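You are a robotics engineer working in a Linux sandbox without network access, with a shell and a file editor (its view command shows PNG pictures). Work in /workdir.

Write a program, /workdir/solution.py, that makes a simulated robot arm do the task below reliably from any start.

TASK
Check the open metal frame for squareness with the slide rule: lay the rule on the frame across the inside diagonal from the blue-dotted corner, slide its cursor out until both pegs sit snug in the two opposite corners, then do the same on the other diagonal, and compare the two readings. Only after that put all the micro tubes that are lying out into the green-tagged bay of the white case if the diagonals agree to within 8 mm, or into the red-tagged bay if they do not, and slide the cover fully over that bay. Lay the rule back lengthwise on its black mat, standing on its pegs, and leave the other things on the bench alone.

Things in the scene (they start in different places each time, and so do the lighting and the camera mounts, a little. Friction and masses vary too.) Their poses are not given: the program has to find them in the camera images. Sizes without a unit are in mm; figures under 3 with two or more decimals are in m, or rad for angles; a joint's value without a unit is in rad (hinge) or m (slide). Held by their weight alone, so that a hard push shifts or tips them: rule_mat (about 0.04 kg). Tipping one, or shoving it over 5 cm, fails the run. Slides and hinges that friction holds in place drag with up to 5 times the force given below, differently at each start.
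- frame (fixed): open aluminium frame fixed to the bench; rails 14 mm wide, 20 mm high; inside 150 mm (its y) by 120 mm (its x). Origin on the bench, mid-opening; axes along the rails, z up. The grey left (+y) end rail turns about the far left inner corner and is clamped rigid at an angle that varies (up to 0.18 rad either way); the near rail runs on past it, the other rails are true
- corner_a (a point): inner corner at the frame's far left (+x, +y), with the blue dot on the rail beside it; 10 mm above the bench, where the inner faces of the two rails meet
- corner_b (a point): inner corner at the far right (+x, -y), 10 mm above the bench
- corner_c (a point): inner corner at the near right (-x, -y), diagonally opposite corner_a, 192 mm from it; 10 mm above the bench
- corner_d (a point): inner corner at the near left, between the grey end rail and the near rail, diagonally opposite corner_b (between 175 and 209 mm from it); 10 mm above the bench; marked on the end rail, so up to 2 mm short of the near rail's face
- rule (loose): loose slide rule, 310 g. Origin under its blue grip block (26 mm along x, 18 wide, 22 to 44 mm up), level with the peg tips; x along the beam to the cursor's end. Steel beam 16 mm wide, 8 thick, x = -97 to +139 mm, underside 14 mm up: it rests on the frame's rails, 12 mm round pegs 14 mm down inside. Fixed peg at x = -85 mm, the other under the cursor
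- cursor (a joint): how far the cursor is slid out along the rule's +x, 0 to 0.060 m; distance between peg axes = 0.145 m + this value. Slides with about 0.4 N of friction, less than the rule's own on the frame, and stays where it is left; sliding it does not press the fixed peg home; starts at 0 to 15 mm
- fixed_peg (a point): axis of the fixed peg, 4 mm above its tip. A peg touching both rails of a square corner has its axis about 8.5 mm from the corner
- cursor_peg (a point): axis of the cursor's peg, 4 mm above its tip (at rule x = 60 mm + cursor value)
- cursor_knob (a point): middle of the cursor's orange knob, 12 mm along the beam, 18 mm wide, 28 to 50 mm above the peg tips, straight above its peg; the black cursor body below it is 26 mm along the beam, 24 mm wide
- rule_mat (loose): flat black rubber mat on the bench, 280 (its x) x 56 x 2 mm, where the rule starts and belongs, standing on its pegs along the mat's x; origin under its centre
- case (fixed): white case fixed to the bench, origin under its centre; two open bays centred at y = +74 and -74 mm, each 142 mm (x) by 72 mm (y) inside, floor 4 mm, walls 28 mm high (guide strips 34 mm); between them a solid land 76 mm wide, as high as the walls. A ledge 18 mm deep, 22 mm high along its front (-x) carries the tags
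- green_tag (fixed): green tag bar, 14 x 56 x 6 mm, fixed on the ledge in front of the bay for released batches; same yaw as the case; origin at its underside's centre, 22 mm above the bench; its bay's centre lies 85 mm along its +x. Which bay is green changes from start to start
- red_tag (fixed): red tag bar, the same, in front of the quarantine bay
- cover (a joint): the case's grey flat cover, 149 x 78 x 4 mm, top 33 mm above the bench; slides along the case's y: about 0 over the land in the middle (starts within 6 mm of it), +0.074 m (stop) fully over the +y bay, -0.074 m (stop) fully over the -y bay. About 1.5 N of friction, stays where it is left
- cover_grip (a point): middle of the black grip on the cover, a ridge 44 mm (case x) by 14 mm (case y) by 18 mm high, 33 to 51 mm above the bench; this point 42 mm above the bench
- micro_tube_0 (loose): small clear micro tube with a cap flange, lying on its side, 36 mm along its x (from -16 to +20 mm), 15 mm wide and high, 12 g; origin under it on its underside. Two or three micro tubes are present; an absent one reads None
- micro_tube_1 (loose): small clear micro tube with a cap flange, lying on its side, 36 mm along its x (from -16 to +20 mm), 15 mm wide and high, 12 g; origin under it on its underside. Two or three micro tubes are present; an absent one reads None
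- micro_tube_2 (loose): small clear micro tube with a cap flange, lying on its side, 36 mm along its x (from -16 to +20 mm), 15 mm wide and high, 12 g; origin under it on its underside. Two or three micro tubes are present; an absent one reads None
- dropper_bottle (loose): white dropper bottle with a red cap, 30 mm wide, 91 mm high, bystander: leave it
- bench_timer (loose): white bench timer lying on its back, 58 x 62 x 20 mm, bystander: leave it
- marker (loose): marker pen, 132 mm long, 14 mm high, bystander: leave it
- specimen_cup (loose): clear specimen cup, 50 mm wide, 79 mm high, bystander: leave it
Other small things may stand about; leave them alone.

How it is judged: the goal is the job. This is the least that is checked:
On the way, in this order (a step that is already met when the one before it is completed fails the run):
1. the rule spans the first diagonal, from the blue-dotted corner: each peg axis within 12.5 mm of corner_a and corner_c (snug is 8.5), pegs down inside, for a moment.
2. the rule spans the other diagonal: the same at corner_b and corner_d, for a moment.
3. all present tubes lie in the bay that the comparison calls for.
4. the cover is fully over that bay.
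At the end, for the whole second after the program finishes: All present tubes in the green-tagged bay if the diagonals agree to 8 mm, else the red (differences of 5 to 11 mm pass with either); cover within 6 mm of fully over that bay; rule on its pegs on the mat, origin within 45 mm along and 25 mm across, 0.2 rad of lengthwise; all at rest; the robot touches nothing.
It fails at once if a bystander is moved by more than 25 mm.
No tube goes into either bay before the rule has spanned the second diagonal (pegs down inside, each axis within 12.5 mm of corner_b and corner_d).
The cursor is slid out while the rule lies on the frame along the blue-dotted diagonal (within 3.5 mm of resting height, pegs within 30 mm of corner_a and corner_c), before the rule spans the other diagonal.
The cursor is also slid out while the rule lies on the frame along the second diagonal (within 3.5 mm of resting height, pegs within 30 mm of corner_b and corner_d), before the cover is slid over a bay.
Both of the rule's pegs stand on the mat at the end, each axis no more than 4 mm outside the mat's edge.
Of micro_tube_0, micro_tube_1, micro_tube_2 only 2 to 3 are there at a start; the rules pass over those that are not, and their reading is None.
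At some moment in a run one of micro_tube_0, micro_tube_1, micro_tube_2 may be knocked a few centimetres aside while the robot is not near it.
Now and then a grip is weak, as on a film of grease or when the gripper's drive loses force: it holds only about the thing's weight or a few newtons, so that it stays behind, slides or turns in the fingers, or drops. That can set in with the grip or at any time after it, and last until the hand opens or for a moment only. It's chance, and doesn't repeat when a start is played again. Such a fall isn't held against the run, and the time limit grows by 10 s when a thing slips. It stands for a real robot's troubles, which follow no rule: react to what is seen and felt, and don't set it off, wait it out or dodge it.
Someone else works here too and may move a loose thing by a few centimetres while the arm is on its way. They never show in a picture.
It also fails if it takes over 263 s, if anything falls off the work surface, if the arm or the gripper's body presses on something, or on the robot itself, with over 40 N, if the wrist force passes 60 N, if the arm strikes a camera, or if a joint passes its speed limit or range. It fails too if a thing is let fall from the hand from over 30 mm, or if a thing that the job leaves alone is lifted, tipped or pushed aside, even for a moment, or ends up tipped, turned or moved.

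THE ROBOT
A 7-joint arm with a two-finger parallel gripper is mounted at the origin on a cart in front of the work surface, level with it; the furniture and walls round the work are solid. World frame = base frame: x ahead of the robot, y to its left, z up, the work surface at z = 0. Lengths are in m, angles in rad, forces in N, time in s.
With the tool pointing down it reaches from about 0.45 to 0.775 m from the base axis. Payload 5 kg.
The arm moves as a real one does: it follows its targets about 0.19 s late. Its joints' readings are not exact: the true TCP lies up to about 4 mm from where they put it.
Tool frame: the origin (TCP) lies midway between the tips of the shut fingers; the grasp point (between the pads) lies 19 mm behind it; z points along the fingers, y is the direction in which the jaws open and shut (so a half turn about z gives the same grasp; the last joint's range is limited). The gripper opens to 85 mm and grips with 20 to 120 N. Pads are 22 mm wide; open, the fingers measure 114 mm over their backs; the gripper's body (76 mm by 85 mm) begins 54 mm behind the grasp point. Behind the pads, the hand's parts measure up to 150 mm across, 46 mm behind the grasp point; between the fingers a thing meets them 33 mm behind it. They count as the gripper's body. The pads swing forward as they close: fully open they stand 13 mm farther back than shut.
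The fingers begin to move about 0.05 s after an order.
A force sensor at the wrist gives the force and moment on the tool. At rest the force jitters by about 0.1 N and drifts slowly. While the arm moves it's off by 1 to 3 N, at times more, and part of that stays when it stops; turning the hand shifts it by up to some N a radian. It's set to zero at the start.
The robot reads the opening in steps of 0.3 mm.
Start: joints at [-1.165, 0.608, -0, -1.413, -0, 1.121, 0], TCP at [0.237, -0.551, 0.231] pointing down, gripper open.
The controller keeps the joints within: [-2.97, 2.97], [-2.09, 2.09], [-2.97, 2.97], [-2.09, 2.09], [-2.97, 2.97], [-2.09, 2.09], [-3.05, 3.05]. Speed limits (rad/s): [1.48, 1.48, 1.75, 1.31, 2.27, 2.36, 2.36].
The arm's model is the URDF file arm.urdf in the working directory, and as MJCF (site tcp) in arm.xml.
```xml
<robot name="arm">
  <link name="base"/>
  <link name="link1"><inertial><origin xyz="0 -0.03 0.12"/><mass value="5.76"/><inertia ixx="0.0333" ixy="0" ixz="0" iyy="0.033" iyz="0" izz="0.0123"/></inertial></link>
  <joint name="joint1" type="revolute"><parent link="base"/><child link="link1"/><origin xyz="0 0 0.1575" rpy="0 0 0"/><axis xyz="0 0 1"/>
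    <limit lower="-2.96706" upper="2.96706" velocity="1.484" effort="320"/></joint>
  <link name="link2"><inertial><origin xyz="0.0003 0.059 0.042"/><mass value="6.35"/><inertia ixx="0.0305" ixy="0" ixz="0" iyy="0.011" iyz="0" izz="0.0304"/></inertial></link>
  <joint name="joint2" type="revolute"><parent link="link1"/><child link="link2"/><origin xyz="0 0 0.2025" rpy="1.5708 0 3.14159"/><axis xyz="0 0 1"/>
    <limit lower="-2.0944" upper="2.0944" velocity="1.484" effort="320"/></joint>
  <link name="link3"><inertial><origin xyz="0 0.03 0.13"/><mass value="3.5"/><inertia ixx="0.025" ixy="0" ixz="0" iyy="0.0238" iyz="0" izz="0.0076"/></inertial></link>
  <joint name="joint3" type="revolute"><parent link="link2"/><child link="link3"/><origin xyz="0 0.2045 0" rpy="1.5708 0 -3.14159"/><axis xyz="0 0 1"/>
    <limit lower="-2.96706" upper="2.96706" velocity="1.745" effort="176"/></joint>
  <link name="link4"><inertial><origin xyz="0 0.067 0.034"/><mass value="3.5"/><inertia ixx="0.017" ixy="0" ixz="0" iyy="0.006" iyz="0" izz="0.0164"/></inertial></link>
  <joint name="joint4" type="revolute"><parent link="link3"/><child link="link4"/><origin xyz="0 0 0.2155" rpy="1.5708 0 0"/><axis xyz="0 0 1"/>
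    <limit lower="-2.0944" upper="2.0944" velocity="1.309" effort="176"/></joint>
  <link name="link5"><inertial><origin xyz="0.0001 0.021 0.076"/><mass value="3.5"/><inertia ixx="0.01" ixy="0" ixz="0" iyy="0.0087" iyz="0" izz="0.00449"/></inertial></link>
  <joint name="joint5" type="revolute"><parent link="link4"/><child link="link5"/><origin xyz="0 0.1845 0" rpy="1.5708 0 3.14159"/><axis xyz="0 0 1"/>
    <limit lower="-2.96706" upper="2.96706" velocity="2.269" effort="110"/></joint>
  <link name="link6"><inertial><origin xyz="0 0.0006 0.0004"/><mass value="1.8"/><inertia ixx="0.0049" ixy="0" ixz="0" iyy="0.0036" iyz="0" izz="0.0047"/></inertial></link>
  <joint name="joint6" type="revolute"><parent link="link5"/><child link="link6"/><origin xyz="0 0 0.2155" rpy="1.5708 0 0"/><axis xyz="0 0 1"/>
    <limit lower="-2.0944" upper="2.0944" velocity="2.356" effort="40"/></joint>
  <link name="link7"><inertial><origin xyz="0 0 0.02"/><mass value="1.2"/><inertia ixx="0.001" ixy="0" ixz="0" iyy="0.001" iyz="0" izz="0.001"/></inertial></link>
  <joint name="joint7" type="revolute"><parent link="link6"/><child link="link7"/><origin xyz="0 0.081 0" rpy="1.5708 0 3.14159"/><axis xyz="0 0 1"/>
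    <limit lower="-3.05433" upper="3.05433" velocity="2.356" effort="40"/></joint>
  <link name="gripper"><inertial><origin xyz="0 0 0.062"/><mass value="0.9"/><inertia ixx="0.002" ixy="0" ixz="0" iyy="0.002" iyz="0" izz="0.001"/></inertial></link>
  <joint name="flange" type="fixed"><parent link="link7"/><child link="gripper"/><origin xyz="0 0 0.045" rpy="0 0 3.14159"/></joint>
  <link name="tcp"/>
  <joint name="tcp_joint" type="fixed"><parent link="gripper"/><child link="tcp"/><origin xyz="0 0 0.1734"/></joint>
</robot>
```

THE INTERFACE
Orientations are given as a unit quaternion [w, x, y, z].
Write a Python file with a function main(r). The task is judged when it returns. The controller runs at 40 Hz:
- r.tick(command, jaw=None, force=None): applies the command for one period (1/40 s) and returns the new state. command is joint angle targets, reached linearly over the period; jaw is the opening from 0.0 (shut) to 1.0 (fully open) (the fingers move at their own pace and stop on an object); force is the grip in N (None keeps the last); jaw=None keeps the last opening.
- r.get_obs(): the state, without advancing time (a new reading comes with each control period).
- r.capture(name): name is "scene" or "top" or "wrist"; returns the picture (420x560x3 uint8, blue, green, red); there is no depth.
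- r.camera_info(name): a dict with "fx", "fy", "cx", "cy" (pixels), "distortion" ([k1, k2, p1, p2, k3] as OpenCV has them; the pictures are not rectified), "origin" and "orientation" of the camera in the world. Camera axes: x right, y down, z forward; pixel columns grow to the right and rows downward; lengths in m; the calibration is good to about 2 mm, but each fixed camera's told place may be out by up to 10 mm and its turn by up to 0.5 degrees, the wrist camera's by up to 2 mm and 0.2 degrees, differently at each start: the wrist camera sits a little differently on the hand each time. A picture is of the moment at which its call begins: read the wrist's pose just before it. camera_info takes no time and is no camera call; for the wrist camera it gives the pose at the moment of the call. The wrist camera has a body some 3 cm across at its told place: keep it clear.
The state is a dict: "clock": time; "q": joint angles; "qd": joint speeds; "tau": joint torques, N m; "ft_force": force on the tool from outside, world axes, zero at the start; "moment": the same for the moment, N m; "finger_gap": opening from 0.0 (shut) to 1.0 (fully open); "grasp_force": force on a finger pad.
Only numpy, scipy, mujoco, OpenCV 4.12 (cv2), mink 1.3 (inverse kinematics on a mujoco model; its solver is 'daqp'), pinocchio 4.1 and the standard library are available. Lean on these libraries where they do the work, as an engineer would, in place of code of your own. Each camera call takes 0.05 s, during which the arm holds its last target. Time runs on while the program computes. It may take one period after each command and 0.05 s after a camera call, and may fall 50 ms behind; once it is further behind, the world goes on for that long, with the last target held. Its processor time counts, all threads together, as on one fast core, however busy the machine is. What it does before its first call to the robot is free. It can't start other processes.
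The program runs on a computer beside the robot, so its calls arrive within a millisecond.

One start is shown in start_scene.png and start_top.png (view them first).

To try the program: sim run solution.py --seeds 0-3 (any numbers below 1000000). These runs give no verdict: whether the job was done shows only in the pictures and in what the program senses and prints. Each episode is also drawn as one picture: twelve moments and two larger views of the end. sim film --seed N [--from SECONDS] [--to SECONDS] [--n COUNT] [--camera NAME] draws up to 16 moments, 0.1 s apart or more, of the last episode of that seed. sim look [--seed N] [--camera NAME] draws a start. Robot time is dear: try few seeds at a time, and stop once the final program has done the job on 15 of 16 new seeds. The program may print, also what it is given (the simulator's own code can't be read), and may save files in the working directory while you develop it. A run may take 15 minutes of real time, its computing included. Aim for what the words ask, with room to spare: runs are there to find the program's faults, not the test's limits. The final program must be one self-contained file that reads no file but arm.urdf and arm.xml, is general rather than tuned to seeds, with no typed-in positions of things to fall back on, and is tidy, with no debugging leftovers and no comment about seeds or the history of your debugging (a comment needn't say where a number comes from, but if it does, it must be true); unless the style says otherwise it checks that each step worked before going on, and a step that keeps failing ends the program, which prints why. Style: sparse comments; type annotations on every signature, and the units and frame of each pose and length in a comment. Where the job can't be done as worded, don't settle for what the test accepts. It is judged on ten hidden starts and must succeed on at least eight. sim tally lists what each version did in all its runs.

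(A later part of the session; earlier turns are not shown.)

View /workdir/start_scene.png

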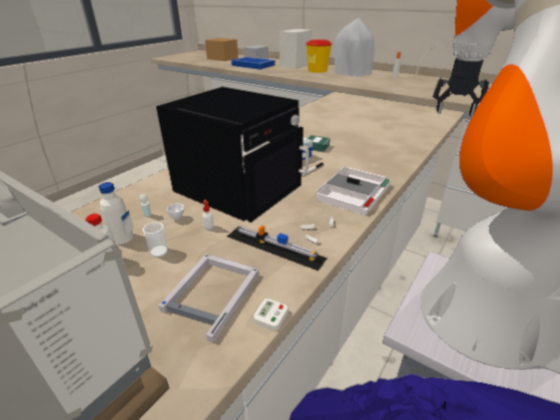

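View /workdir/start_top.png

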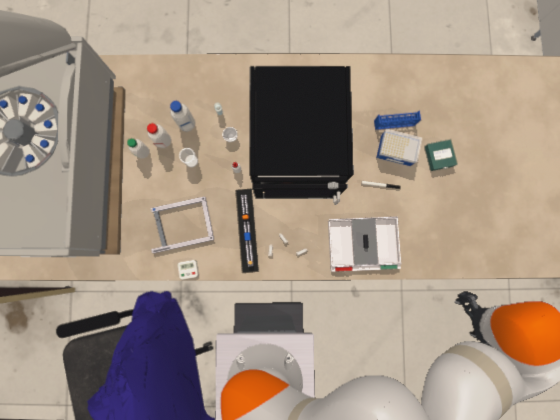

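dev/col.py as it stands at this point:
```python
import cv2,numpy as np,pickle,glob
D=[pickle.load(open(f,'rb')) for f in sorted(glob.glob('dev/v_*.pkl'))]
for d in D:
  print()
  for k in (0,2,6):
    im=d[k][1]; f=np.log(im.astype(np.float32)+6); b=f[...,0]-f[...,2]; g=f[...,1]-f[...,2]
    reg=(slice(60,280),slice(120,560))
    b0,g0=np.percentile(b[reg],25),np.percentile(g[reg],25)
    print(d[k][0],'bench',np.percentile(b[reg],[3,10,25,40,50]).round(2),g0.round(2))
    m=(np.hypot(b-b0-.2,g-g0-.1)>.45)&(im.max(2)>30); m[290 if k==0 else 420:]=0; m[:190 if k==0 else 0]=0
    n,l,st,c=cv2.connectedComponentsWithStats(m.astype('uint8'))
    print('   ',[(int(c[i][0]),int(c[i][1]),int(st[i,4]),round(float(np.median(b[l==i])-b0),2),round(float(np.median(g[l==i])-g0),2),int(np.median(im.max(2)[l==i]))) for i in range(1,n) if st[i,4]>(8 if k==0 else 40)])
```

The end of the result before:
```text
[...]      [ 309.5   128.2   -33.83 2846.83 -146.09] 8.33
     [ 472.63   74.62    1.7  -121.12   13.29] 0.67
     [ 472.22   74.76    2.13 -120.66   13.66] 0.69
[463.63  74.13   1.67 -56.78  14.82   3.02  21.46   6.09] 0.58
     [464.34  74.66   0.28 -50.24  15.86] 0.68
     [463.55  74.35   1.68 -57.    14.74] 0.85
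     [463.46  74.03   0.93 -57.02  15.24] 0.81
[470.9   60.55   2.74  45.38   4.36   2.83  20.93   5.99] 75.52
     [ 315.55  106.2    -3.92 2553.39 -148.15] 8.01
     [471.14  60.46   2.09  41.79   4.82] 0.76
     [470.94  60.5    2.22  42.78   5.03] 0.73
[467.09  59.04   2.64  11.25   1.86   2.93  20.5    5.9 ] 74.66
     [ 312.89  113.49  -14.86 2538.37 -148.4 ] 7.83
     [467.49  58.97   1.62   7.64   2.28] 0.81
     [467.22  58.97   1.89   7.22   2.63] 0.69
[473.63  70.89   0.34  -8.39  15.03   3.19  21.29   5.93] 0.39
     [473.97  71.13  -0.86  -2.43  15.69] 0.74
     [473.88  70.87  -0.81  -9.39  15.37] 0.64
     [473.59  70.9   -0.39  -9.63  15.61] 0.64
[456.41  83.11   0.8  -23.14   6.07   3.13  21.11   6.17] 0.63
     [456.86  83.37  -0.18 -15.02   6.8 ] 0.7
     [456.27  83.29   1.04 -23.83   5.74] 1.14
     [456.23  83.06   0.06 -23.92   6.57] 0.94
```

```bash
cd /workdir; cat > solution.py <<'E'
"""Check the frame's diagonals with the slide rule, then file the micro tubes accordingly.

Lengths are in m, angles in rad, forces in N. Positions are in the world (base) frame unless a
comment says otherwise. A hand pose is (x, y, z, yaw) of the TCP with the tool pointing down; yaw
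is the heading of the tool's x axis, the side that carries the wrist camera.
"""
from __future__ import annotations

import itertools
from dataclasses import dataclass
from typing import Any, Callable

import cv2
import mink
import mujoco
import numpy as np
from scipy.optimize import least_squares
from scipy.spatial.transform import Rotation

Array = np.ndarray

PERIOD = 1 / 40  # s
JOINT_SPEEDS = np.array([1.48, 1.48, 1.75, 1.31, 2.27, 2.36, 2.36])  # rad/s
STROKE = 0.085  # m, full jaw opening
YAW_RANGE = 3.55  # rad, hand yaw either side of the hand's bearing from the base
LOOK_Z = 0.15  # m, TCP height for wrist pictures and empty travel

# m, in the rule's frame
FIXED_PEG_X, CURSOR_PEG_X, PEG_RADIUS, CAP_Z = -0.085, 0.060, 0.006, 0.022
BLOCK_GRIP_Z, KNOB_GRIP_Z, ROUNDING = 0.019, 0.032, 0.003
# m, height of the peg tips above the bench
ON_MAT, ON_FRAME, CARRIED = 0.002, 0.006, 0.032
# m, in the frame's own axes
HALF_X, HALF_Y, RAIL_Z = 0.060, 0.075, 0.020
# m, in the case's frame
BAY_Y, TAG_X, TAG_Z, FLOOR_Z, COVER_GRIP_Z = 0.074, -0.085, 0.025, 0.004, 0.038
SLOTS_X = (0.040, -0.002, -0.044)

AGREEMENT = 0.008  # m
SNUG = 0.0018  # m, largest gap seen between a seated peg and a rail


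class Failed(Exception):
    """A step did not work."""


def heading(angle: float | Array) -> Array:
    return np.array([np.cos(angle), np.sin(angle)])


def bearing(vector: Array) -> float:
    return float(np.arctan2(vector[1], vector[0]))


def wrap(angle: float) -> float:
    return (angle + np.pi) % (2 * np.pi) - np.pi


def unit(vector: Array) -> Array:
    return vector / np.linalg.norm(vector)


def distance(a: Array, b: Array) -> float:
    return float(np.linalg.norm(a - b))


def turned(points: Array, angle: float) -> Array:
    """Points (..., 2) turned about the vertical."""
    c, s = heading(angle)
    return np.asarray(points) @ np.array([[c, s], [-s, c]])


def placed(points: Array, x: float, y: float, z: float, yaw: float) -> Array:
    """Points (n, 3) of a body's frame, in the world."""
    return np.c_[turned(points[:, :2], yaw), points[:, 2]] + (x, y, z)


def box(size: tuple[float, ...], centre: tuple[float, ...], inset: float = 0.0) -> Array:
    return np.array(list(itertools.product((-0.5, 0.5), repeat=3))) * (np.array(size) - 2 * inset) + centre


def grid(xs: Array, ys: Array) -> Array:
    return np.stack(np.meshgrid(xs, ys, indexing="ij"), axis=-1)


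# ---------------------------------------------------------------- seeing

FAN = heading(np.arange(16) * np.pi / 8)  # image directions in which outlines are compared


@dataclass
class Blob:
    xy: Array  # m, world, on the plane it was sought in
    area: float  # mm^2
    reach: Array  # extent along FAN, normalised image coordinates


class Picture:
    """One image with its camera geometry and colour masks that ignore shadows."""

    def __init__(self, image: Array, info: dict[str, Any]) -> None:
        self.focal = info["fx"]
        self.matrix = np.array([[info["fx"], 0, info["cx"]], [0, info["fy"], info["cy"]], [0, 0, 1]])
        self.distortion = np.asarray(info["distortion"], float)
        self.origin = np.asarray(info["origin"], float)
        self.axes = Rotation.from_quat(info["orientation"], scalar_first=True).as_matrix()
        self.value = image.max(axis=2)
        log = np.log(image.astype(np.float32) + 6)
        self.shade = log.mean(axis=2)
        blue, green = log[..., 0] - log[..., 2], log[..., 1] - log[..., 2]
        # The tan bench, the least blue of the large surfaces, sets the white balance.
        lit = self.value[::4, ::4] > 40
        blue -= np.percentile(blue[::4, ::4][lit], 15)
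        green -= np.percentile(green[::4, ::4][lit], 15)
        self.greyness = cv2.GaussianBlur(blue, (3, 3), 0)
        lit = self.value > 28
        self.bench = lit & (np.abs(self.greyness) < 0.11)
        blue, green = blue - 0.27, green - 0.1
        self.blue = lit & (blue > 0.45) & (blue - green > 0.2)
        self.green = lit & (green > 0.25) & (green - blue > 0.1)
        self.red = lit & (green < -0.35) & (green < 0.68 * blue)
        self.warm = lit & (blue < -0.58) & (green > 0.62 * blue)

    def normalised(self, pixels: Array) -> Array:
        pixels = np.asarray(pixels, float).reshape(-1, 1, 2)
        return cv2.undistortPoints(pixels, self.matrix, self.distortion).reshape(-1, 2)

    def slopes(self, pixels: Array) -> Array:
        """World (dx/dz, dy/dz) of the pixels' rays."""
        flat = self.normalised(pixels)
        rays = np.c_[flat, np.ones(len(flat))] @ self.axes.T
        return rays[:, :2] / rays[:, 2:]

    def on_plane(self, slopes: Array, z: float) -> Array:
        return self.origin[:2] + slopes * (z - self.origin[2])

    def sample(self, layer: Array, xy: Array, z: float, unseen: float = 0.0) -> Array:
        """A layer's values at world points xy (rows, columns, 2) of the plane z."""
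        local = (np.dstack([xy, np.full(xy.shape[:2], z)]) - self.origin) @ self.axes
        flat = local[..., :2] / local[..., 2:]
        flat *= 1 + self.distortion[0] * np.minimum((flat ** 2).sum(axis=2, keepdims=True), 2.0)
        pixels = (flat * self.matrix.diagonal()[:2] + self.matrix[:2, 2]).astype(np.float32)
        return cv2.remap(layer.astype(np.float32), pixels, None, cv2.INTER_LINEAR, borderValue=unseen)

    def blobs(self, mask: Array, z: float, smallest: float, largest: float) -> list[Blob]:
        """Patches of a mask whose area on the plane z (mm^2) is within the bounds."""
        found = []
        for outline in outlines(mask):
            moments = cv2.moments(np.float32(1000 * self.on_plane(self.slopes(outline), z)))
            if smallest < moments["m00"] < largest:
                xy = np.array([moments["m10"], moments["m01"]]) / moments["m00"] / 1000
                reach = (self.normalised(outline) @ FAN).max(axis=0) + 0.3 / self.focal
                found.append(Blob(xy, moments["m00"], reach))
        return found

    def misfit(self, blob: Blob, vertices: Array, rounding: float = 0.0) -> Array:
        """Pixels by which the outline of a rounded convex body (world vertices) passes a blob's."""
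        local = (vertices - self.origin) @ self.axes
        reach = local[:, :2] / local[:, 2:] @ FAN
        reach = reach + rounding / local[:, 2:] * np.hypot(1, reach)
        return (reach.max(axis=0) - blob.reach) * self.focal


def outlines(mask: Array) -> list[Array]:
    contours = cv2.findContours(mask.astype(np.uint8), cv2.RETR_LIST, cv2.CHAIN_APPROX_NONE)[0]
    return [contour[:, 0] for contour in contours if len(contour) >= 10]


def fit(residuals: Callable[[Array], Array], start: list[float]) -> tuple[Array, float]:
    """Robust least squares on residuals of about a pixel; also returns their median size."""
    result = least_squares(residuals, start, loss="soft_l1", f_scale=0.5, x_scale="jac", max_nfev=25)
    return result.x, float(np.median(np.abs(result.fun)))


@dataclass
class Rule:
    xy: Array  # m, world, the rule's origin
    z: float  # m, world, its peg tips
    yaw: float  # rad, world
    cursor: float  # m, how far it is slid out

    def at(self, x: float) -> Array:
        return self.xy + x * heading(self.yaw)

    def pegs(self) -> tuple[Array, Array]:
        return self.at(FIXED_PEG_X), self.at(CURSOR_PEG_X + self.cursor)


BLOCK = box((0.026, 0.018, 0.022), (0, 0, 0.033), ROUNDING)
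KNOB = box((0.012, 0.018, 0.022), (CURSOR_PEG_X, 0, 0.039), ROUNDING)
CAP = np.c_[PEG_RADIUS * FAN.T, np.zeros(16)] + (FIXED_PEG_X, 0, CAP_Z)


def spot_rule(picture: Picture) -> Rule | None:
    """Rough pose, from a blue block with an orange knob at the cursor's distance."""
    for block in picture.blobs(picture.blue, 0.037, 250, 1500):
        for knob in picture.blobs(picture.warm, 0.043, 170, 1000):
            span = distance(knob.xy, block.xy)
            if 0.05 < span < 0.13:
                return Rule(block.xy, ON_MAT, bearing(knob.xy - block.xy), span - CURSOR_PEG_X)
    return None


def find_rule(picture: Picture, z: float) -> Rule | None:
    """Fit the outlines of the block, the knob and, if in view, the fixed peg's brass cap."""
    rough = spot_rule(picture)
    if rough is None:
        return None

    def nearest(mask: Array, height: float, xy: Array, smallest: float) -> list[Blob]:
        blobs = sorted(picture.blobs(mask, height, smallest, 1500), key=lambda b: distance(b.xy, xy))
        return [blob for blob in blobs[:1] if distance(blob.xy, xy) < 0.012]

    blocks = nearest(picture.blue, 0.037, rough.xy, 250)
    knobs = nearest(picture.warm, 0.043, rough.pegs()[1], 170)
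    caps = nearest(picture.warm, z + CAP_Z, rough.pegs()[0], 75)

    def residuals(p: Array) -> Array:
        parts = [picture.misfit(blocks[0], placed(BLOCK, *p[:4]), ROUNDING),
                 picture.misfit(knobs[0], placed(KNOB + (p[4], 0, 0), *p[:4]), ROUNDING)]
        parts += [picture.misfit(cap, placed(CAP, *p[:4])) for cap in caps]
        return np.r_[np.concatenate(parts), (p[2] - z) * (100 if caps else 5000)]

    p, error = fit(residuals, [*rough.xy, z, rough.yaw, rough.cursor])
    return Rule(p[:2], p[2], p[3], p[4]) if error < 0.8 else None


@dataclass
class Frame:
    xy: Array  # m, world, middle of the opening
    z: float  # m, world, the bench under it
    yaw: float  # rad, world
    skew: float  # rad, turn of the end rail

    def corners(self) -> Array:
        """Inner corners a, b, c, d (m, world)."""
        far_d = HALF_Y + 2 * HALF_X * np.tan(self.skew)
        local = [(HALF_X, HALF_Y), (HALF_X, -HALF_Y), (-HALF_X, -HALF_Y), (-HALF_X, far_d)]
        return self.xy + turned(np.array(local), self.yaw)

    def rails(self, corner: int) -> Array:
        """Directions of the two rails that run into a corner."""
        corners = self.corners()
        return np.array([unit(corners[corner] - corners[(corner + side) % 4]) for side in (-1, 1)])

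    def home(self, corner: int) -> Array:
        """Axis of a peg that touches both rails of a corner (m, world)."""
        u, v = self.rails(corner)
        return self.corners()[corner] - (u + v) * PEG_RADIUS / np.sqrt(1 - (u @ v) ** 2)

    def beyond(self, xy: Array) -> Array:
        """Signed distance of points (n, 2) past the inner face of each of the four rails."""
        corners = self.corners()
        sides = np.roll(corners, -1, axis=0) - corners
        normals = turned(sides, np.pi / 2) / np.linalg.norm(sides, axis=1, keepdims=True)
        return xy @ normals.T - (corners * normals).sum(axis=1)

    def slack(self, peg: Array) -> float:
        """The wider of the gaps between a peg and its two nearest rails."""
        return -np.sort(self.beyond(peg[None])[0])[-2] - PEG_RADIUS


def spot_frame(picture: Picture) -> Frame | None:
    """Rough pose, from a walled-in patch of bench the size of the opening."""
    for outline in outlines(picture.bench):
        xy = picture.on_plane(picture.slopes(outline), RAIL_Z / 2)
        if not 0.012 < cv2.contourArea(np.float32(xy)) < 0.022:
            continue
        corners = cv2.approxPolyN(np.float32(xy)[:, None], 4).reshape(4, 2).astype(float)
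        local = corners - corners.mean(axis=0)
        a, b, c, d = (corners[np.argmax(local @ way)] for way in ((1, 1), (1, -1), (-1, -1), (-1, 1)))
        if abs(distance(a, b) - 2 * HALF_Y) < 0.018 and abs(distance(b, c) - 2 * HALF_X) < 0.018:
            yaw = bearing(a - b + d - c) - np.pi / 2
            return Frame((a + c) / 2, 0.0, yaw, wrap(bearing(b - c) - bearing(a - d)))
    return None


def fit_frame(picture: Picture, guess: Frame, rule: Rule | None = None) -> Frame | None:
    """Fit the opening to the edge of the bench seen through it, leaving out what the rule hides."""
    slopes = picture.slopes(np.vstack(outlines(picture.bench)))
    if rule is not None:
        across = (picture.on_plane(slopes, RAIL_Z) - rule.xy) @ heading(rule.yaw + np.pi / 2)
        slopes = slopes[np.abs(across) > 0.02]

    def residuals(p: Array, rays: Array) -> Array:
        frame = Frame(p[:2], *p[2:])
        past = np.hstack([frame.beyond(picture.on_plane(rays, p[2] + z)) for z in (0, RAIL_Z)])
        return past.max(axis=1) * picture.focal / picture.origin[2] + 0.8

    p, error = np.r_[guess.xy, guess.z, guess.yaw, guess.skew], np.inf
    for gate in (7, 2):
        near = slopes[np.abs(residuals(p, slopes)) < gate][::2]
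        if len(near) < 120:
            return None
        p, error = fit(lambda q: residuals(q, near), list(p))
    return Frame(p[:2], *p[2:]) if error < 0.6 and abs(p[2]) < 0.012 else None


@dataclass
class Case:
    xy: Array  # m, world
    z: float  # m, world, the bench under it
    yaw: float  # rad, world
    green_side: float  # sign of the green bay's y in the case's frame

    def at(self, x: float, y: float) -> Array:
        return self.xy + turned(np.array([x, y]), self.yaw)

    def local(self, xy: Array) -> Array:
        return turned(xy - self.xy, -self.yaw)


def find_case(picture: Picture) -> Case | None:
    """Fit the two tag bars; they face the robot."""
    greens, reds = (picture.blobs(mask, TAG_Z, 250, 1500) for mask in (picture.green, picture.red))
    for green, red in itertools.product(greens, reds):
        if abs(distance(green.xy, red.xy) - 2 * BAY_Y) > 0.015:
            continue
        side = float(np.sign(green.xy[1] - red.xy[1]))
        yaw = bearing(side * (green.xy - red.xy)) - np.pi / 2
        tags = [(blob, box((0.014, 0.056, 0.006), (TAG_X, y * BAY_Y, TAG_Z), 0.001))
                for blob, y in ((green, side), (red, -side))]

        def residuals(p: Array) -> Array:
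            misfits = [picture.misfit(blob, placed(tag, *p), 0.001) for blob, tag in tags]
            return np.r_[np.concatenate(misfits), p[2] * 100]

        p, error = fit(residuals, [*((green.xy + red.xy) / 2 - TAG_X * heading(yaw)), 0.0, yaw])
        if error < 1.5:
            return Case(p[:2], p[2], p[3], side)
    return None


def find_cover(picture: Picture, case: Case) -> float:
    """The cover's travel (m, along the case's y), from its black grip."""
    ys = np.arange(-0.1, 0.1, 0.0005)
    points = case.xy + turned(grid(np.arange(-0.012, 0.013, 0.002), ys), case.yaw)
    profile = picture.sample(picture.shade, points, case.z + 0.047).mean(axis=0)
    ridge = np.r_[np.full(8, 1.0), np.zeros(2), np.full(28, -16 / 28), np.zeros(2), np.full(8, 1.0)]
    score = np.convolve(profile - profile.mean(), ridge, "same") - 8 * profile
    return float(ys[np.argmax(cv2.GaussianBlur(score[None], (9, 1), 0))])


def find_mat(picture: Picture, near: Array, z: float) -> tuple[Array, float] | None:
    """Centre (m, world) and yaw of the bare mat: a dark strip with bench round it."""
    cell = 0.002
    template = np.pad(np.ones((140, 28), np.float32), 4, constant_values=-2)
    dark = ~picture.bench & (picture.value < 0.7 * np.median(picture.value[picture.bench]))
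    layer = dark.astype(np.float32) - picture.bench
    local = grid(np.arange(-105, 106) * cell, np.arange(-50, 51) * cell)
    best = (0.0, near, 0.0)
    for yaw in np.arange(-0.5, 0.51, 0.02):
        view = picture.sample(layer, near + turned(local, yaw), z)
        _, score, _, (column, row) = cv2.minMaxLoc(cv2.matchTemplate(view, template, cv2.TM_CCORR))
        if score > best[0]:
            best = (score, near + turned(local[row + 74, column + 18] - cell / 2, yaw), float(yaw))
    return best[1:] if best[0] > 0.55 * np.abs(template).sum() else None


@dataclass
class Tube:
    xy: Array  # m, world, middle of its length
    yaw: float  # rad, world, either way along it


def find_tubes(picture: Picture, near: Array, case: Case) -> list[Tube]:
    """Tubes on the bench within 0.16 m of a point."""
    steps = np.arange(-160, 161) * 0.001
    points = near + grid(steps, steps)
    solid = picture.sample(picture.greyness > 0.075, points, case.z + 0.007, unseen=1.0) > 0.5
    solid = cv2.morphologyEx(solid.astype(np.uint8), cv2.MORPH_OPEN, np.ones((3, 3), np.uint8))
    count, labels = cv2.connectedComponents(solid)
    tubes = []
    for label in range(1, count):
        patch = points[labels == label]
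        if 200 < len(patch) < 650:
            spread, axes = np.linalg.eigh(np.cov(patch.T))
            width, length = np.sqrt(12 * spread)
            if 0.026 < length < 0.046 and width < 0.019:
                tubes.append(Tube(patch.mean(axis=0), bearing(axes[:, 1])))
    return tubes


# ---------------------------------------------------------------- moving

class Arm:
    """Cartesian moves of the downward-pointing hand, with an eye on the wrist force."""

    def __init__(self, robot: Any) -> None:
        model = mujoco.MjModel.from_xml_path("arm.xml")
        self.commanded, self.measured = mink.Configuration(model), mink.Configuration(model)
        self.tcp_task = mink.FrameTask("tcp", "site", position_cost=1.0, orientation_cost=0.3)
        self.elbow_task = mink.PostureTask(model, cost=np.array([0, 0, 0.03, 0, 0, 0, 0]))
        self.limits = [mink.ConfigurationLimit(model, min_distance_from_limits=0.025)]
        self.robot = robot
        self.state = robot.get_obs()
        self.commanded.update(self.state["q"])
        self.pose = self.actual()
        self.jaw, self.grip_force = 1.0, 40.0

    @property
    def gap(self) -> float:
        return self.state["finger_gap"] * STROKE

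    def actual(self) -> Array:
        self.measured.update(self.state["q"])
        tcp = self.measured.get_transform_frame_to_world("tcp", "site")
        return np.r_[tcp.translation(), bearing(tcp.rotation().as_matrix()[:, 0])]

    def step(self, pose: Array) -> None:
        self.pose = pose
        side = bearing(pose)
        # Close to the base the hand leans, since the elbow cannot fold any further.
        closest = np.sqrt(0.427 ** 2 - (pose[2] - 0.06) ** 2)
        lean = max(0.0, closest - np.hypot(*pose[:2])) / 0.3
        turn = Rotation.from_euler("ZYZX", [side, lean, pose[3] - side, np.pi])
        self.tcp_task.set_target(mink.SE3.from_rotation_and_translation(
            mink.SO3.from_matrix(turn.as_matrix()), pose[:3]))
        # Swinging the elbow out extends the last joint's range.
        swing = np.sign(pose[3] - side) * 0.45 * max(0.0, abs(pose[3] - side) - 2.3) ** 2
        self.elbow_task.set_target(np.array([0, 0, swing, 0, 0, 0, 0]))
        start = self.commanded.q
        for _ in range(2):
            velocity = mink.solve_ik(self.commanded, [self.tcp_task, self.elbow_task], PERIOD, "daqp",
                                     damping=1e-8, limits=self.limits)
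            self.commanded.integrate_inplace(velocity, PERIOD)
        change = self.commanded.q - start
        ticks = 1 + int(np.max(np.abs(change) / (0.85 * JOINT_SPEEDS * PERIOD)))
        for tick in range(1, ticks + 1):
            self.state = self.robot.tick(start + change * tick / ticks, self.jaw, self.grip_force)

    def wait(self, seconds: float) -> None:
        for _ in range(round(seconds / PERIOD)):
            self.step(self.pose)

    def rest_force(self) -> Array:
        """Wait for the arm to catch up and return the wrist force (N, world)."""
        self.wait(0.3)
        forces = []
        for _ in range(4):
            self.step(self.pose)
            forces.append(self.state["ft_force"])
        return np.mean(forces, axis=0)

    def move(self, goal: Array, speed: float = 0.2, limit: float = 22.0,
             watch: Callable[[], bool] | None = None) -> None:
        """Straight move at a mean speed (m/s); backs off and fails if it runs into something."""
        start, zero = self.pose, self.state["ft_force"]
        length = distance(goal[:3], start[:3])
        swivel = abs(goal[3] - bearing(goal) - start[3] + bearing(start))
        ticks = int(max(length / speed, swivel / 0.95, 2.6 * np.sqrt(length), 0.2) / PERIOD)
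        trail = [start]
        for u in np.arange(1, ticks + 1) / ticks:
            self.step(start + (goal - start) * u ** 3 * (10 - 15 * u + 6 * u * u))
            trail.append(self.pose)
            if distance(self.state["ft_force"], zero) > limit:
                for pose in trail[:-16:-1]:
                    self.step(pose)
                raise Failed("the hand ran into something")
            if watch is not None and not watch():
                raise Failed("the grip was lost")

    def lift_to(self, z: float, speed: float = 0.15) -> None:
        self.move(np.r_[self.pose[:2], z, self.pose[3]], speed)

    def travel(self, xy: Array, z: float, yaw: float) -> None:
        """Rise first if need be, then go to a pose and come to rest."""
        if self.pose[2] < min(z, 0.085) - 0.005:
            self.lift_to(min(z, 0.085))
        self.move(np.r_[xy, z, yaw])
        self.wait(0.35)

    def touch(self, way: Array, reach: float, force: float, zero: Array, speed: float = 0.004) -> bool:
        """Creep along way (pose change per metre) until it resists, then ease off to first contact."""
        start, travelled = self.pose, 0.0
        while travelled < reach:
            travelled += speed * PERIOD
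            self.step(start + way * travelled)
            if (zero - self.state["ft_force"]) @ way[:3] > force:
                reached = (self.actual() - start)[:3] @ way[:3]
                self.step(start + way * reached)
                for _ in range(8):
                    self.wait(0.25)
                    if (zero - self.state["ft_force"]) @ way[:3] < 0.6 * force:
                        break
                    self.step(self.pose - way * 0.0002)
                return True
        return False

    def open(self, gap: float = STROKE) -> None:
        self.jaw = gap / STROKE

    def settle_jaws(self) -> None:
        self.wait(0.2)
        for _ in range(20):
            before = self.gap
            self.wait(0.1)
            if abs(self.gap - before) < 0.0004:
                return

    def release(self, gap: float) -> None:
        self.open(gap)
        self.settle_jaws()

    def grip(self, force: float, width: float, tolerance: float) -> None:
        self.jaw, self.grip_force = 0.0, force
        self.settle_jaws()
        self.wait(0.1)
        if abs(self.gap - width) > tolerance:
            raise Failed(f"the jaws closed to {self.gap * 1000:.1f} mm, not {width * 1000:.0f} mm")

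    def picture(self, name: str = "wrist") -> Picture:
        info = self.robot.camera_info(name)
        return Picture(self.robot.capture(name), info)


DOWN = np.array([0.0, 0.0, -1.0, 0.0])


def reachable_yaw(yaw: float, xy: Array, near: float, period: float = 2 * np.pi) -> float:
    """The equivalent of a hand yaw that the wrist can take at xy and that lies closest to near."""
    options = [wrap(yaw) + k * period for k in range(-2, 3)]
    return min((o for o in options if abs(o - bearing(xy)) <= YAW_RANGE), key=lambda o: abs(o - near))


# ---------------------------------------------------------------- the job

class Job:
    """The hand holds the rule with the camera over the fixed peg, which keeps it off the oven."""

    def __init__(self, robot: Any) -> None:
        self.arm = Arm(robot)
        top = self.arm.picture("top")
        self.rule = require(spot_rule(top), "the rule")
        self.frame = require(spot_frame(top), "the frame")
        self.case = require(find_case(top), "the case")
        self.rule_start = self.rule
        self.frame_views: list[Frame] = []

    def attempt(self, what: str, action: Callable[[], Any], tries: int = 4) -> Any:
        for _ in range(tries):
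            try:
                return action()
            except Failed as trouble:
                print(f"{self.arm.state['clock']:.0f} s, {what}: {trouble}")
                self.arm.release(max(self.arm.gap + 0.012, 0.03))
                self.arm.lift_to(LOOK_Z)
        raise Failed(f"could not {what} in {tries} tries")

    def diagonal_yaw(self, corner: int) -> float:
        """Hand yaw with the fixed peg in a corner and the rule pointing at the opposite one."""
        return bearing(self.frame.home(corner) - self.frame.home(corner + 2))

    def survey_frame(self, corner: int) -> Frame:
        """See the frame with the hand turned as for a diagonal, so that camera errors cancel later."""
        yaw = self.diagonal_yaw(corner)
        self.arm.open()
        self.arm.travel(self.frame.xy - 0.025 * heading(yaw), LOOK_Z + 0.02, yaw)
        picture = self.arm.picture()
        self.frame = require(fit_frame(picture, spot_frame(picture) or self.frame), "the frame")
        return self.frame

    def look_at_rule(self, near_yaw: float) -> Picture:
        self.arm.open()
        for _ in range(4):
            aim = self.rule
            xy = aim.at(0.02)
            self.arm.travel(xy, LOOK_Z, reachable_yaw(aim.yaw + np.pi, xy, near_yaw))
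            picture = self.arm.picture()
            seen = find_rule(picture, aim.z)
            self.rule = seen or require(spot_rule(picture), "the rule")
            if seen and distance(seen.xy, aim.xy) < 0.02 and abs(wrap(seen.yaw - aim.yaw)) < 0.15:
                return picture
        raise Failed("the rule does not stand upright")

    def grip_rule(self, by_knob: bool) -> None:
        """Check the rule's pose from close above, then grip its knob or its block."""
        def grip_pose() -> Array:
            xy = self.rule.pegs()[1] if by_knob else self.rule.xy
            z = self.rule.z + (KNOB_GRIP_Z if by_knob else BLOCK_GRIP_Z)
            return np.r_[xy, z, reachable_yaw(self.rule.yaw + np.pi, xy, self.arm.pose[3])]

        for _ in range(3):
            aim = grip_pose()
            self.arm.open(0.06)
            self.arm.travel(aim[:2], 0.095, aim[3])
            self.rule = require(find_rule(self.arm.picture(), self.rule.z), "the rule")
            if distance(grip_pose()[:2], aim[:2]) < 0.008:
                break
        goal = grip_pose()
        self.arm.open(0.04)
        self.arm.move(np.r_[goal[:2], 0.07, goal[3]])
        self.arm.move(goal, speed=0.04, limit=8.0)
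        self.arm.wait(0.2)
        self.arm.grip(40.0 if by_knob else 80.0, 0.018, 0.004)

    def held_peg(self) -> Array:
        """Where the carried rule's fixed peg is seen (m, world)."""
        self.arm.wait(0.35)
        picture, pose = self.arm.picture(), self.arm.pose
        expected = pose[:2] - FIXED_PEG_X * heading(pose[3])
        for cap in picture.blobs(picture.warm, pose[2] - BLOCK_GRIP_Z + CAP_Z, 85, 135):
            if distance(cap.xy, expected) < 0.006:
                return cap.xy
        raise Failed("the rule has shifted in the hand")

    def carry_rule(self, origin: Array, yaw: float) -> None:
        """Pick the rule up and hold it above a place for its origin, with the hand at a yaw."""
        self.look_at_rule(yaw)
        self.grip_rule(by_knob=False)
        z = self.frame.z + CARRIED + BLOCK_GRIP_Z
        self.arm.lift_to(z, speed=0.05)
        self.held_peg()
        start = self.arm.pose
        goal = np.r_[origin, z, reachable_yaw(yaw, origin, start[3])]
        # The long beam swings round over the frame only, away from the oven.
        over_frame = np.r_[self.frame.xy, z, 0.0]
        if distance(start[:2], self.frame.xy) > 0.06:
            self.arm.move(np.r_[(start[:3] + over_frame[:3]) / 2, start[3]], speed=0.12)
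        elif distance(origin, self.frame.xy) > 0.06:
            self.arm.move(np.r_[(goal[:3] + over_frame[:3]) / 2, goal[3]], speed=0.12)
        self.arm.move(goal, speed=0.12)

    def lower_rule(self, tips_z: float) -> Array:
        """Set the carried rule down gently; returns the wrist force with it hanging free."""
        zero = self.arm.rest_force()
        self.arm.move(np.r_[self.arm.pose[:2], tips_z + BLOCK_GRIP_Z + 0.004, self.arm.pose[3]], 0.025, 7.0)
        if not self.arm.touch(DOWN, 0.012, 3.0, zero, speed=0.005):
            raise Failed("the rule met nothing to rest on")
        return zero

    def seat_peg(self, rails: Array, zero: Array, force: float, pivot: Array | None = None) -> None:
        """Slide a peg along one rail until it meets the other, then along that one into the corner."""
        for rail in rails:
            swing = 0.0
            if pivot is not None:
                lever = self.arm.pose[:2] - pivot
                swing = turned(lever, np.pi / 2) @ rail / (lever @ lever)
            if not self.arm.touch(np.r_[rail, 0.0, swing], 0.012, force, zero):
                raise Failed("the peg did not meet the rail")

    def lay_rule(self, corner: int) -> None:
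        frame = self.frame_views[corner]
        home, far = frame.home(corner), frame.home(corner + 2)
        along = unit(far - home)
        spare = distance(home, far) - (CURSOR_PEG_X - FIXED_PEG_X + self.rule.cursor)
        peg = home + along * np.clip(spare / 2, 0.003, 0.006)
        self.carry_rule(peg - FIXED_PEG_X * along, bearing(-along))
        self.arm.move(self.arm.pose + np.r_[peg - self.held_peg(), 0.0, 0.0])
        self.rule = Rule(self.arm.pose[:2], frame.z + ON_FRAME, bearing(along), self.rule.cursor)
        self.lower_rule(self.rule.z)
        self.arm.lift_to(self.arm.pose[2] + 0.001)
        self.seat_peg(frame.rails(corner), self.arm.rest_force(), 3.0)
        self.arm.lift_to(self.arm.pose[2] - 0.001)
        self.arm.wait(0.2)
        self.arm.release(0.04)

    def check_pegs(self, corner: int) -> tuple[bool, bool]:
        """Whether the fixed peg and the cursor's peg sit snug on a diagonal, down inside the frame."""
        picture = self.look_at_rule(self.diagonal_yaw(corner))
        if distance(self.rule.pegs()[0], self.frame.home(corner)) > 0.012:
            return False, False
        self.frame = require(fit_frame(picture, self.frame_views[corner], self.rule), "the frame")
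        fixed, cursor = self.rule.pegs()
        print("DBG", corner, [round(self.frame.slack(p) * 1000, 2) for p in (fixed, cursor)], round(1000*(self.rule.z - self.frame.z),1), round(self.rule.cursor*1000,2), round(1000*(distance(self.frame.home(corner), self.frame.home(corner+2))-.145),2))
        aimed = abs(wrap(self.rule.yaw + np.pi - self.diagonal_yaw(corner))) < 0.06
        down = abs(self.rule.z - self.frame.z - ON_FRAME) < 0.005
        return aimed and down and self.frame.slack(fixed) < SNUG, self.frame.slack(cursor) < SNUG

    def slide_cursor(self, peg: Array) -> Array:
        """Grip the knob and bring its peg to a point; returns the wrist force before sliding."""
        fixed, cursor = self.rule.pegs()
        shift, swing = peg - cursor, wrap(bearing(peg - fixed) - self.rule.yaw)
        self.grip_rule(by_knob=True)
        zero = self.arm.rest_force()
        self.arm.move(self.arm.pose + np.r_[shift, 0.0, swing], speed=0.02, limit=15.0)
        return zero

    def slide_out(self, corner: int) -> None:
        rails = self.frame.rails(corner + 2)
        zero = self.slide_cursor(self.frame.home(corner + 2) - 0.0025 * rails.sum(axis=0))
        self.seat_peg(rails, zero, 6.0, pivot=self.rule.pegs()[0])
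        self.arm.release(0.04)

    def slide_in(self) -> None:
        self.look_at_rule(self.arm.pose[3])
        if self.rule.cursor > 0.005:
            self.slide_cursor(self.rule.at(CURSOR_PEG_X + 0.0015))
            self.arm.wait(0.2)
            self.arm.release(0.04)

    def measure(self, corner: int) -> float:
        """The distance between the pegs (m) when snug on the diagonal from a corner."""
        self.lay_rule(corner)
        if not self.check_pegs(corner)[0]:
            raise Failed("the fixed peg is not home")
        self.slide_out(corner)
        if not all(self.check_pegs(corner)):
            raise Failed("the pegs are not snug")
        return distance(*self.rule.pegs())

    def look_at_case(self, y: float = 0.0) -> Picture:
        self.arm.open()
        xy = self.case.at(-0.005, y)
        self.arm.travel(xy, LOOK_Z + 0.02, reachable_yaw(self.case.yaw + np.pi, xy, -np.pi))
        picture = self.arm.picture()
        self.case = require(find_case(picture), "the case")
        return picture

    def look_for_tubes(self) -> list[Tube]:
        self.arm.open()
        xy = (self.case.at(0.0, 0.115) + self.rule_start.xy) / 2
        self.arm.travel(xy, LOOK_Z, -np.pi)
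        return find_tubes(self.arm.picture(), xy, self.case)

    def move_tube(self, tube: Tube, slot: Array) -> None:
        def grip_yaw() -> float:
            return reachable_yaw(tube.yaw, tube.xy, bearing(tube.xy) - YAW_RANGE + np.pi / 2, np.pi)

        self.arm.open(0.06)
        yaw = grip_yaw()
        self.arm.travel(tube.xy, 0.06, yaw)
        seen = find_tubes(self.arm.picture(), tube.xy, self.case)
        seen = [other for other in seen if distance(other.xy, tube.xy) < 0.015]
        tube = require(seen[0] if seen else None, "the tube")
        yaw += wrap(2 * (tube.yaw - yaw)) / 2
        self.arm.open(0.03)
        self.arm.move(np.r_[tube.xy, 0.03, yaw])
        zero = self.arm.rest_force()
        self.arm.move(np.r_[tube.xy, self.case.z + 0.003, yaw], speed=0.03, limit=6.0)
        self.arm.touch(DOWN, 0.009, 2.5, zero, speed=0.006)
        self.arm.lift_to(self.arm.pose[2] + 0.003)
        self.arm.wait(0.1)
        grip_z = self.arm.pose[2]
        self.arm.grip(25.0, 0.012, 0.005)
        self.arm.lift_to(0.065)
        yaw = reachable_yaw(self.case.yaw + np.pi, slot, -np.pi)
        self.arm.move(np.r_[slot, 0.065, yaw], watch=lambda: self.arm.gap > 0.005)
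        self.arm.move(np.r_[slot, grip_z + FLOOR_Z + 0.002, yaw], speed=0.05, limit=6.0)
        self.arm.wait(0.2)
        self.arm.release(0.022)
        self.arm.lift_to(0.065)

    def file_tubes(self, side: float) -> None:
        self.attempt("find the case", self.look_at_case)
        for x in SLOTS_X:
            def next_tube() -> None:
                tubes = self.look_for_tubes()
                if tubes:
                    self.move_tube(tubes[0], self.case.at(x, side * BAY_Y))
                    self.look_at_case(side * 0.03)
            self.attempt("file a tube", next_tube)

    def close_cover(self, side: float) -> None:
        travel = find_cover(self.look_at_case(), self.case)
        yaw = self.arm.pose[3]
        self.arm.open(0.045)
        self.arm.travel(self.case.at(0.0, travel), 0.07, yaw)
        z = self.case.z + COVER_GRIP_Z
        self.arm.move(np.r_[self.arm.pose[:2], z, yaw], speed=0.04, limit=8.0)
        zero = self.arm.rest_force()
        self.arm.grip(25.0, 0.014, 0.004)
        self.arm.move(np.r_[self.case.at(0.0, side * (BAY_Y - 0.004)), z, yaw], speed=0.04)
        self.arm.touch(np.r_[side * heading(self.case.yaw + np.pi / 2), 0.0, 0.0], 0.009, 13.0, zero)
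        self.arm.release(0.04)
        travel = find_cover(self.look_at_case(side * 0.04), self.case)
        print("DBG cover", travel)
        if abs(travel - side * BAY_Y) > 0.004:
            raise Failed("the cover is not fully over the bay")

    def return_rule(self) -> None:
        self.arm.open()
        xy = self.rule_start.at(0.01)
        self.arm.travel(xy, LOOK_Z + 0.07, reachable_yaw(np.pi, xy, self.arm.pose[3]))
        centre, yaw = require(find_mat(self.arm.picture(), self.rule_start.at(0.02), self.frame.z + ON_MAT), "the mat")
        origin = centre - 0.022 * heading(yaw)
        self.carry_rule(origin, yaw - np.pi)
        self.held_peg()
        self.rule = Rule(origin, self.frame.z + ON_MAT, yaw, self.rule.cursor)
        self.lower_rule(self.rule.z)
        self.arm.release(0.04)
        self.look_at_rule(self.arm.pose[3])
        along, across = turned(self.rule.xy - centre, -yaw)
        print("DBG mat", along, across, wrap(self.rule.yaw - yaw))
        if abs(along) > 0.038 or abs(across) > 0.012 or abs(wrap(self.rule.yaw - yaw)) > 0.1:
            raise Failed("the rule is not square on its mat")

    def run(self) -> None:
        self.frame_views = [self.attempt("survey the frame", lambda: self.survey_frame(corner))
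                            for corner in (1, 0)][::-1]
        readings = []
        for corner in (0, 1):
            readings.append(self.attempt("measure a diagonal", lambda: self.measure(corner)))
            self.attempt("slide the cursor back", self.slide_in)
        square = abs(readings[0] - readings[1]) <= AGREEMENT
        print(f"diagonals read {readings[0] * 1000:.1f} and {readings[1] * 1000:.1f} mm: "
              f"{'green' if square else 'red'} bay")
        side = self.case.green_side if square else -self.case.green_side
        self.file_tubes(side)
        self.attempt("close the cover", lambda: self.close_cover(side))
        self.attempt("put the rule back", self.return_rule)


def require(found: Any, what: str) -> Any:
    if found is None:
        raise Failed(f"cannot see {what}")
    return found


def main(r: Any) -> None:
    try:
        Job(r).run()
        print("done")
    except Failed as trouble:
        print(f"stopped: {trouble}")
E
cat > dev/h.py <<'E'
import sys, pickle, time, os, numpy as np, traceback
sys.path.insert(0,'/workdir')
import solution as S
class Tap:
    def __init__(s,r): s.r=r; s.log=[]; s.pics=[]; s.t=0
    def tick(s,q,j=None,f=None):
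        o=s.r.tick(q,j,f); s.t=o['clock']; s.log.append((s.t,q.copy(),o['q'],o['ft_force'],o['moment'],o['finger_gap'],o['grasp_force'],j)); return o
    def get_obs(s): return s.r.get_obs()
    def camera_info(s,n): s.i=s.r.camera_info(n); return s.i
    def capture(s,n):
        im=s.r.capture(n); s.pics.append((s.t,n,im,s.i,sys._getframe(2).f_code.co_name)); return im
def main(r):
    t=Tap(r)
    try: S.main(t)
    except Exception: print(traceback.format_exc())
    key='%05d'%(int(t.pics[0][3]['origin'][0]*1e7)%100000)
    print('log',key); pickle.dump((t.log,t.pics),open(f'/workdir/dev/log_{key}.pkl','wb'))
E
cat > dev/t1.py <<'E'
import sys,pickle,glob,time,numpy as np
sys.path.insert(0,'.'); from solution import *
np.set_printoptions(suppress=True,linewidth=200,precision=4)
for f in sorted(glob.glob('dev/v_*.pkl')):
    d=pickle.load(open(f,'rb')); P=[Picture(x[1],x[2]) for x in d]
    print(); t=time.time()
    print(spot_rule(P[0])); print(find_rule(P[6],.002)); print(find_rule(P[7],.002))
    print(spot_frame(P[0]))
    for k in (4,5):
        s=spot_frame(P[k]); print(s and fit_frame(P[k],s))
    print(find_case(P[0])); c=find_case(P[2]); print(c,find_cover(P[2],c))
    print(find_tubes(P[3],np.array([.45,-.08]),c)); print(find_mat(P[6],np.array([.49,.07]),0.002),time.time()-t)
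    col=P[3].value[300:400,250]; v=300+np.argmax(col<30); print('oven',P[3].on_plane(P[3].slopes([[250,v]]),0))
E
python dev/t1.py
```

```text

Rule(xy=array([0.4752, 0.0729]), z=0.002, yaw=-0.13456880776254332, cursor=0.013483797835931205)
Rule(xy=array([0.4726, 0.0746]), z=np.float64(0.002107272455342443), yaw=np.float64(-0.12080640809399881), cursor=np.float64(0.013103623648069093))
Rule(xy=array([0.4721, 0.0748]), z=np.float64(0.0026272392421343416), yaw=np.float64(-0.12142232681634237), cursor=np.float64(0.013365506705159668))
Frame(xy=array([0.5296, 0.2641]), z=0.0, yaw=-0.25003536793450754, skew=-0.07473516051138862)
Frame(xy=array([0.5215, 0.2661]), z=np.float64(0.004324222142749067), yaw=np.float64(-0.2356484306873106), skew=np.float64(-0.08527097325438132))
Frame(xy=array([0.5238, 0.2643]), z=np.float64(0.003906634740361516), yaw=np.float64(-0.23517107324075437), skew=np.float64(-0.08568414815405678))
Case(xy=array([ 0.4488, -0.3304]), z=np.float64(-0.026786187897740395), yaw=np.float64(-0.19123267070775832), green_side=-1.0)
Case(xy=array([ 0.4512, -0.325 ]), z=np.float64(-0.0003490056078263968), yaw=np.float64(-0.1837947328679938), green_side=-1.0) 0.0025000000000000855
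[Tube(xy=array([ 0.422 , -0.1231]), yaw=1.3243299569288551), Tube(xy=array([ 0.4641, -0.0583]), yaw=-3.0722934579104986)]
(array([0.4897, 0.0771]), -0.09999999999999964) 0.14609527587890625
oven [[ 0.6191 -0.1022]]

Rule(xy=array([0.468 , 0.0741]), z=0.002, yaw=-0.05639066653280608, cursor=0.015177239853454288)
Rule(xy=array([0.4636, 0.0743]), z=np.float64(0.0015296577729828865), yaw=np.float64(-0.05787767833393527), cursor=np.float64(0.014749698800898317))
Rule(xy=array([0.4633, 0.0741]), z=np.float64(0.0015620695850435701), yaw=np.float64(-0.056925755147703115), cursor=np.float64(0.01483862442612115))
Frame(xy=array([0.5121, 0.2692]), z=0.0, yaw=-0.21021149746694445, skew=0.1529017301623945)
Frame(xy=array([0.5021, 0.2674]), z=np.float64(0.0027790407835857856), yaw=np.float64(-0.19874503796930376), skew=np.float64(0.16161889132959573))
Frame(xy=array([0.505, 0.265]), z=np.float64(0.002486501722743831), yaw=np.float64(-0.20050107291599603), skew=np.float64(0.15968259253255984))
Case(xy=array([ 0.4588, -0.3246]), z=np.float64(-0.014199596617639376), yaw=np.float64(-0.06312203674154825), green_side=1.0)
Case(xy=array([ 0.4572, -0.3218]), z=np.float64(-0.0007358851297235115), yaw=np.float64(-0.05794045998553887), green_side=1.0) -0.0029999999999999194
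[Tube(xy=array([ 0.4225, -0.0057]), yaw=1.0890549317113507), Tube(xy=array([ 0.4317, -0.111 ]), yaw=0.9917569600697973), Tube(xy=array([ 0.4833, -0.0672]), yaw=-2.705945731289209)]
(array([0.4851, 0.0713]), -0.05999999999999961) 0.14906787872314453
oven [[ 0.6179 -0.1021]]

Rule(xy=array([0.4693, 0.051 ]), z=0.002, yaw=0.029548490599144165, cursor=0.004432122999922336)
Rule(xy=array([0.4712, 0.0604]), z=np.float64(0.0021743702143425412), yaw=np.float64(0.04249396283893737), cursor=np.float64(0.004698650239705812))
Rule(xy=array([0.4709, 0.0605]), z=np.float64(0.002654626026349128), yaw=np.float64(0.04302639039239281), cursor=np.float64(0.004768004313939069))
Frame(xy=array([0.494 , 0.2563]), z=0.0, yaw=0.04218634661016396, skew=0.07404929359186374)
Frame(xy=array([0.4949, 0.2638]), z=np.float64(0.003687284672599646), yaw=np.float64(0.04791953728769128), skew=np.float64(0.12236521669374532))
Frame(xy=array([0.497 , 0.2637]), z=np.float64(0.004282062625958189), yaw=np.float64(0.04615468577299273), skew=np.float64(0.119905023389481))
Case(xy=array([ 0.4506, -0.3264]), z=np.float64(-0.012353909448344757), yaw=np.float64(-0.199024907090565), green_side=1.0)
Case(xy=array([ 0.4543, -0.3132]), z=np.float64(-0.0003844762782560776), yaw=np.float64(-0.19222092117518505), green_side=1.0) -0.0009999999999999176
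[Tube(xy=array([ 0.3912, -0.0008]), yaw=-2.4789044578312547), Tube(xy=array([ 0.4699, -0.0632]), yaw=-2.5959517678339483)]
(array([0.4932, 0.0611]), 0.020000000000000462) 0.1426403522491455
oven [[ 0.6179 -0.1021]]

Rule(xy=array([0.4576, 0.0699]), z=0.002, yaw=0.0048900816634684895, cursor=0.0020230011426167482)
Rule(xy=array([0.4676, 0.0589]), z=np.float64(0.0016044730049201976), yaw=np.float64(0.008116378151817151), cursor=np.float64(0.002255762241537574))
Rule(xy=array([0.4672, 0.0589]), z=np.float64(0.0021874015572595777), yaw=np.float64(0.008247541146364001), cursor=np.float64(0.002472612997085176))
Frame(xy=array([0.5084, 0.3094]), z=0.0, yaw=0.2167031508492656, skew=0.037239578856180344)
Frame(xy=array([0.5163, 0.3006]), z=np.float64(0.004049390532875664), yaw=np.float64(0.23067126715340333), skew=np.float64(0.028314702488004537))
Frame(xy=array([0.5162, 0.2994]), z=np.float64(0.003927133159922565), yaw=np.float64(0.23038168011660745), skew=np.float64(0.030188445222317162))
Case(xy=array([ 0.4334, -0.3203]), z=np.float64(-0.021749614096351646), yaw=np.float64(0.09774794371165944), green_side=-1.0)
Case(xy=array([ 0.4454, -0.3294]), z=np.float64(-0.0005049572755500307), yaw=np.float64(0.10705645995383031), green_side=-1.0) 0.0015000000000000846
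[Tube(xy=array([ 0.4158, -0.1131]), yaw=-2.8096848434893174), Tube(xy=array([ 0.4138, -0.0095]), yaw=3.030561091039217), Tube(xy=array([ 0.4761, -0.0691]), yaw=-2.8823046723796075)]
(array([0.4893, 0.057 ]), 0.020000000000000462) 0.1464695930480957
oven [[ 0.6191 -0.1022]]

Rule(xy=array([0.4641, 0.0719]), z=0.002, yaw=-0.039608955035635995, cursor=0.014134234132483534)
Rule(xy=array([0.4739, 0.0709]), z=np.float64(-0.0006702394512560803), yaw=np.float64(-0.009443221062533627), cursor=np.float64(0.01526346975419662))
Rule(xy=array([0.4735, 0.0709]), z=np.float64(0.0002107473698618627), yaw=np.float64(-0.008800666903524677), cursor=np.float64(0.015241857056873802))
Frame(xy=array([0.5313, 0.2771]), z=0.0, yaw=-0.21896512021467918, skew=0.12791287096806725)
Frame(xy=array([0.5375, 0.2773]), z=np.float64(0.00259393233054236), yaw=np.float64(-0.20150248690116512), skew=np.float64(0.11604638947087195))
Frame(xy=array([0.5395, 0.2777]), z=np.float64(0.0024653980913356675), yaw=np.float64(-0.2020692601944159), skew=np.float64(0.11380893990672311))
Case(xy=array([ 0.4514, -0.3285]), z=np.float64(-0.01673916062038449), yaw=np.float64(0.06527199479245531), green_side=1.0)
Case(xy=array([ 0.4655, -0.3288]), z=np.float64(-0.002057131834163704), yaw=np.float64(0.09042456564015222), green_side=1.0) 0.0015000000000000846
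[Tube(xy=array([ 0.4159, -0.0068]), yaw=2.4523839346422154), Tube(xy=array([ 0.4764, -0.057 ]), yaw=2.2261434364076065)]
(array([0.493, 0.069]), 4.440892098500626e-16) 0.14432048797607422
oven [[ 0.6153 -0.102 ]]

Rule(xy=array([0.4555, 0.0802]), z=0.002, yaw=-0.024552019819690293, cursor=0.005747106486510764)
Rule(xy=array([0.4564, 0.0833]), z=np.float64(0.0008375100223646337), yaw=np.float64(-0.023661089208389472), cursor=np.float64(0.0057046450685728275))
Rule(xy=array([0.4562, 0.0831]), z=np.float64(0.0004648847590054651), yaw=np.float64(-0.02337147031259846), cursor=np.float64(0.006331195787540648))
Frame(xy=array([0.5312, 0.2897]), z=0.0, yaw=-0.11466397822331453, skew=0.17242723666418502)
Frame(xy=array([0.5309, 0.2906]), z=np.float64(0.002874462345249705), yaw=np.float64(-0.10217770764068555), skew=np.float64(0.16133511647360496))
Frame(xy=array([0.5339, 0.2928]), z=np.float64(0.002437266052655449), yaw=np.float64(-0.10269533619404331), skew=np.float64(0.1649877319201624))
Case(xy=array([ 0.4419, -0.3155]), z=np.float64(-0.013668484541853355), yaw=np.float64(0.011137211167875569), green_side=-1.0)
Case(xy=array([ 0.4465, -0.3133]), z=np.float64(-0.0015961344999528282), yaw=np.float64(0.026098230851708613), green_side=-1.0) 0.003000000000000086
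[Tube(xy=array([ 0.4111, -0.1119]), yaw=2.351077896080999), Tube(xy=array([ 0.4248, -0.0088]), yaw=2.0894045633464176), Tube(xy=array([ 0.463 , -0.0503]), yaw=2.2562097218887196)]
(array([0.4774, 0.0795]), -0.03999999999999959) 0.14411354064941406
oven [[ 0.614 -0.102]]
```

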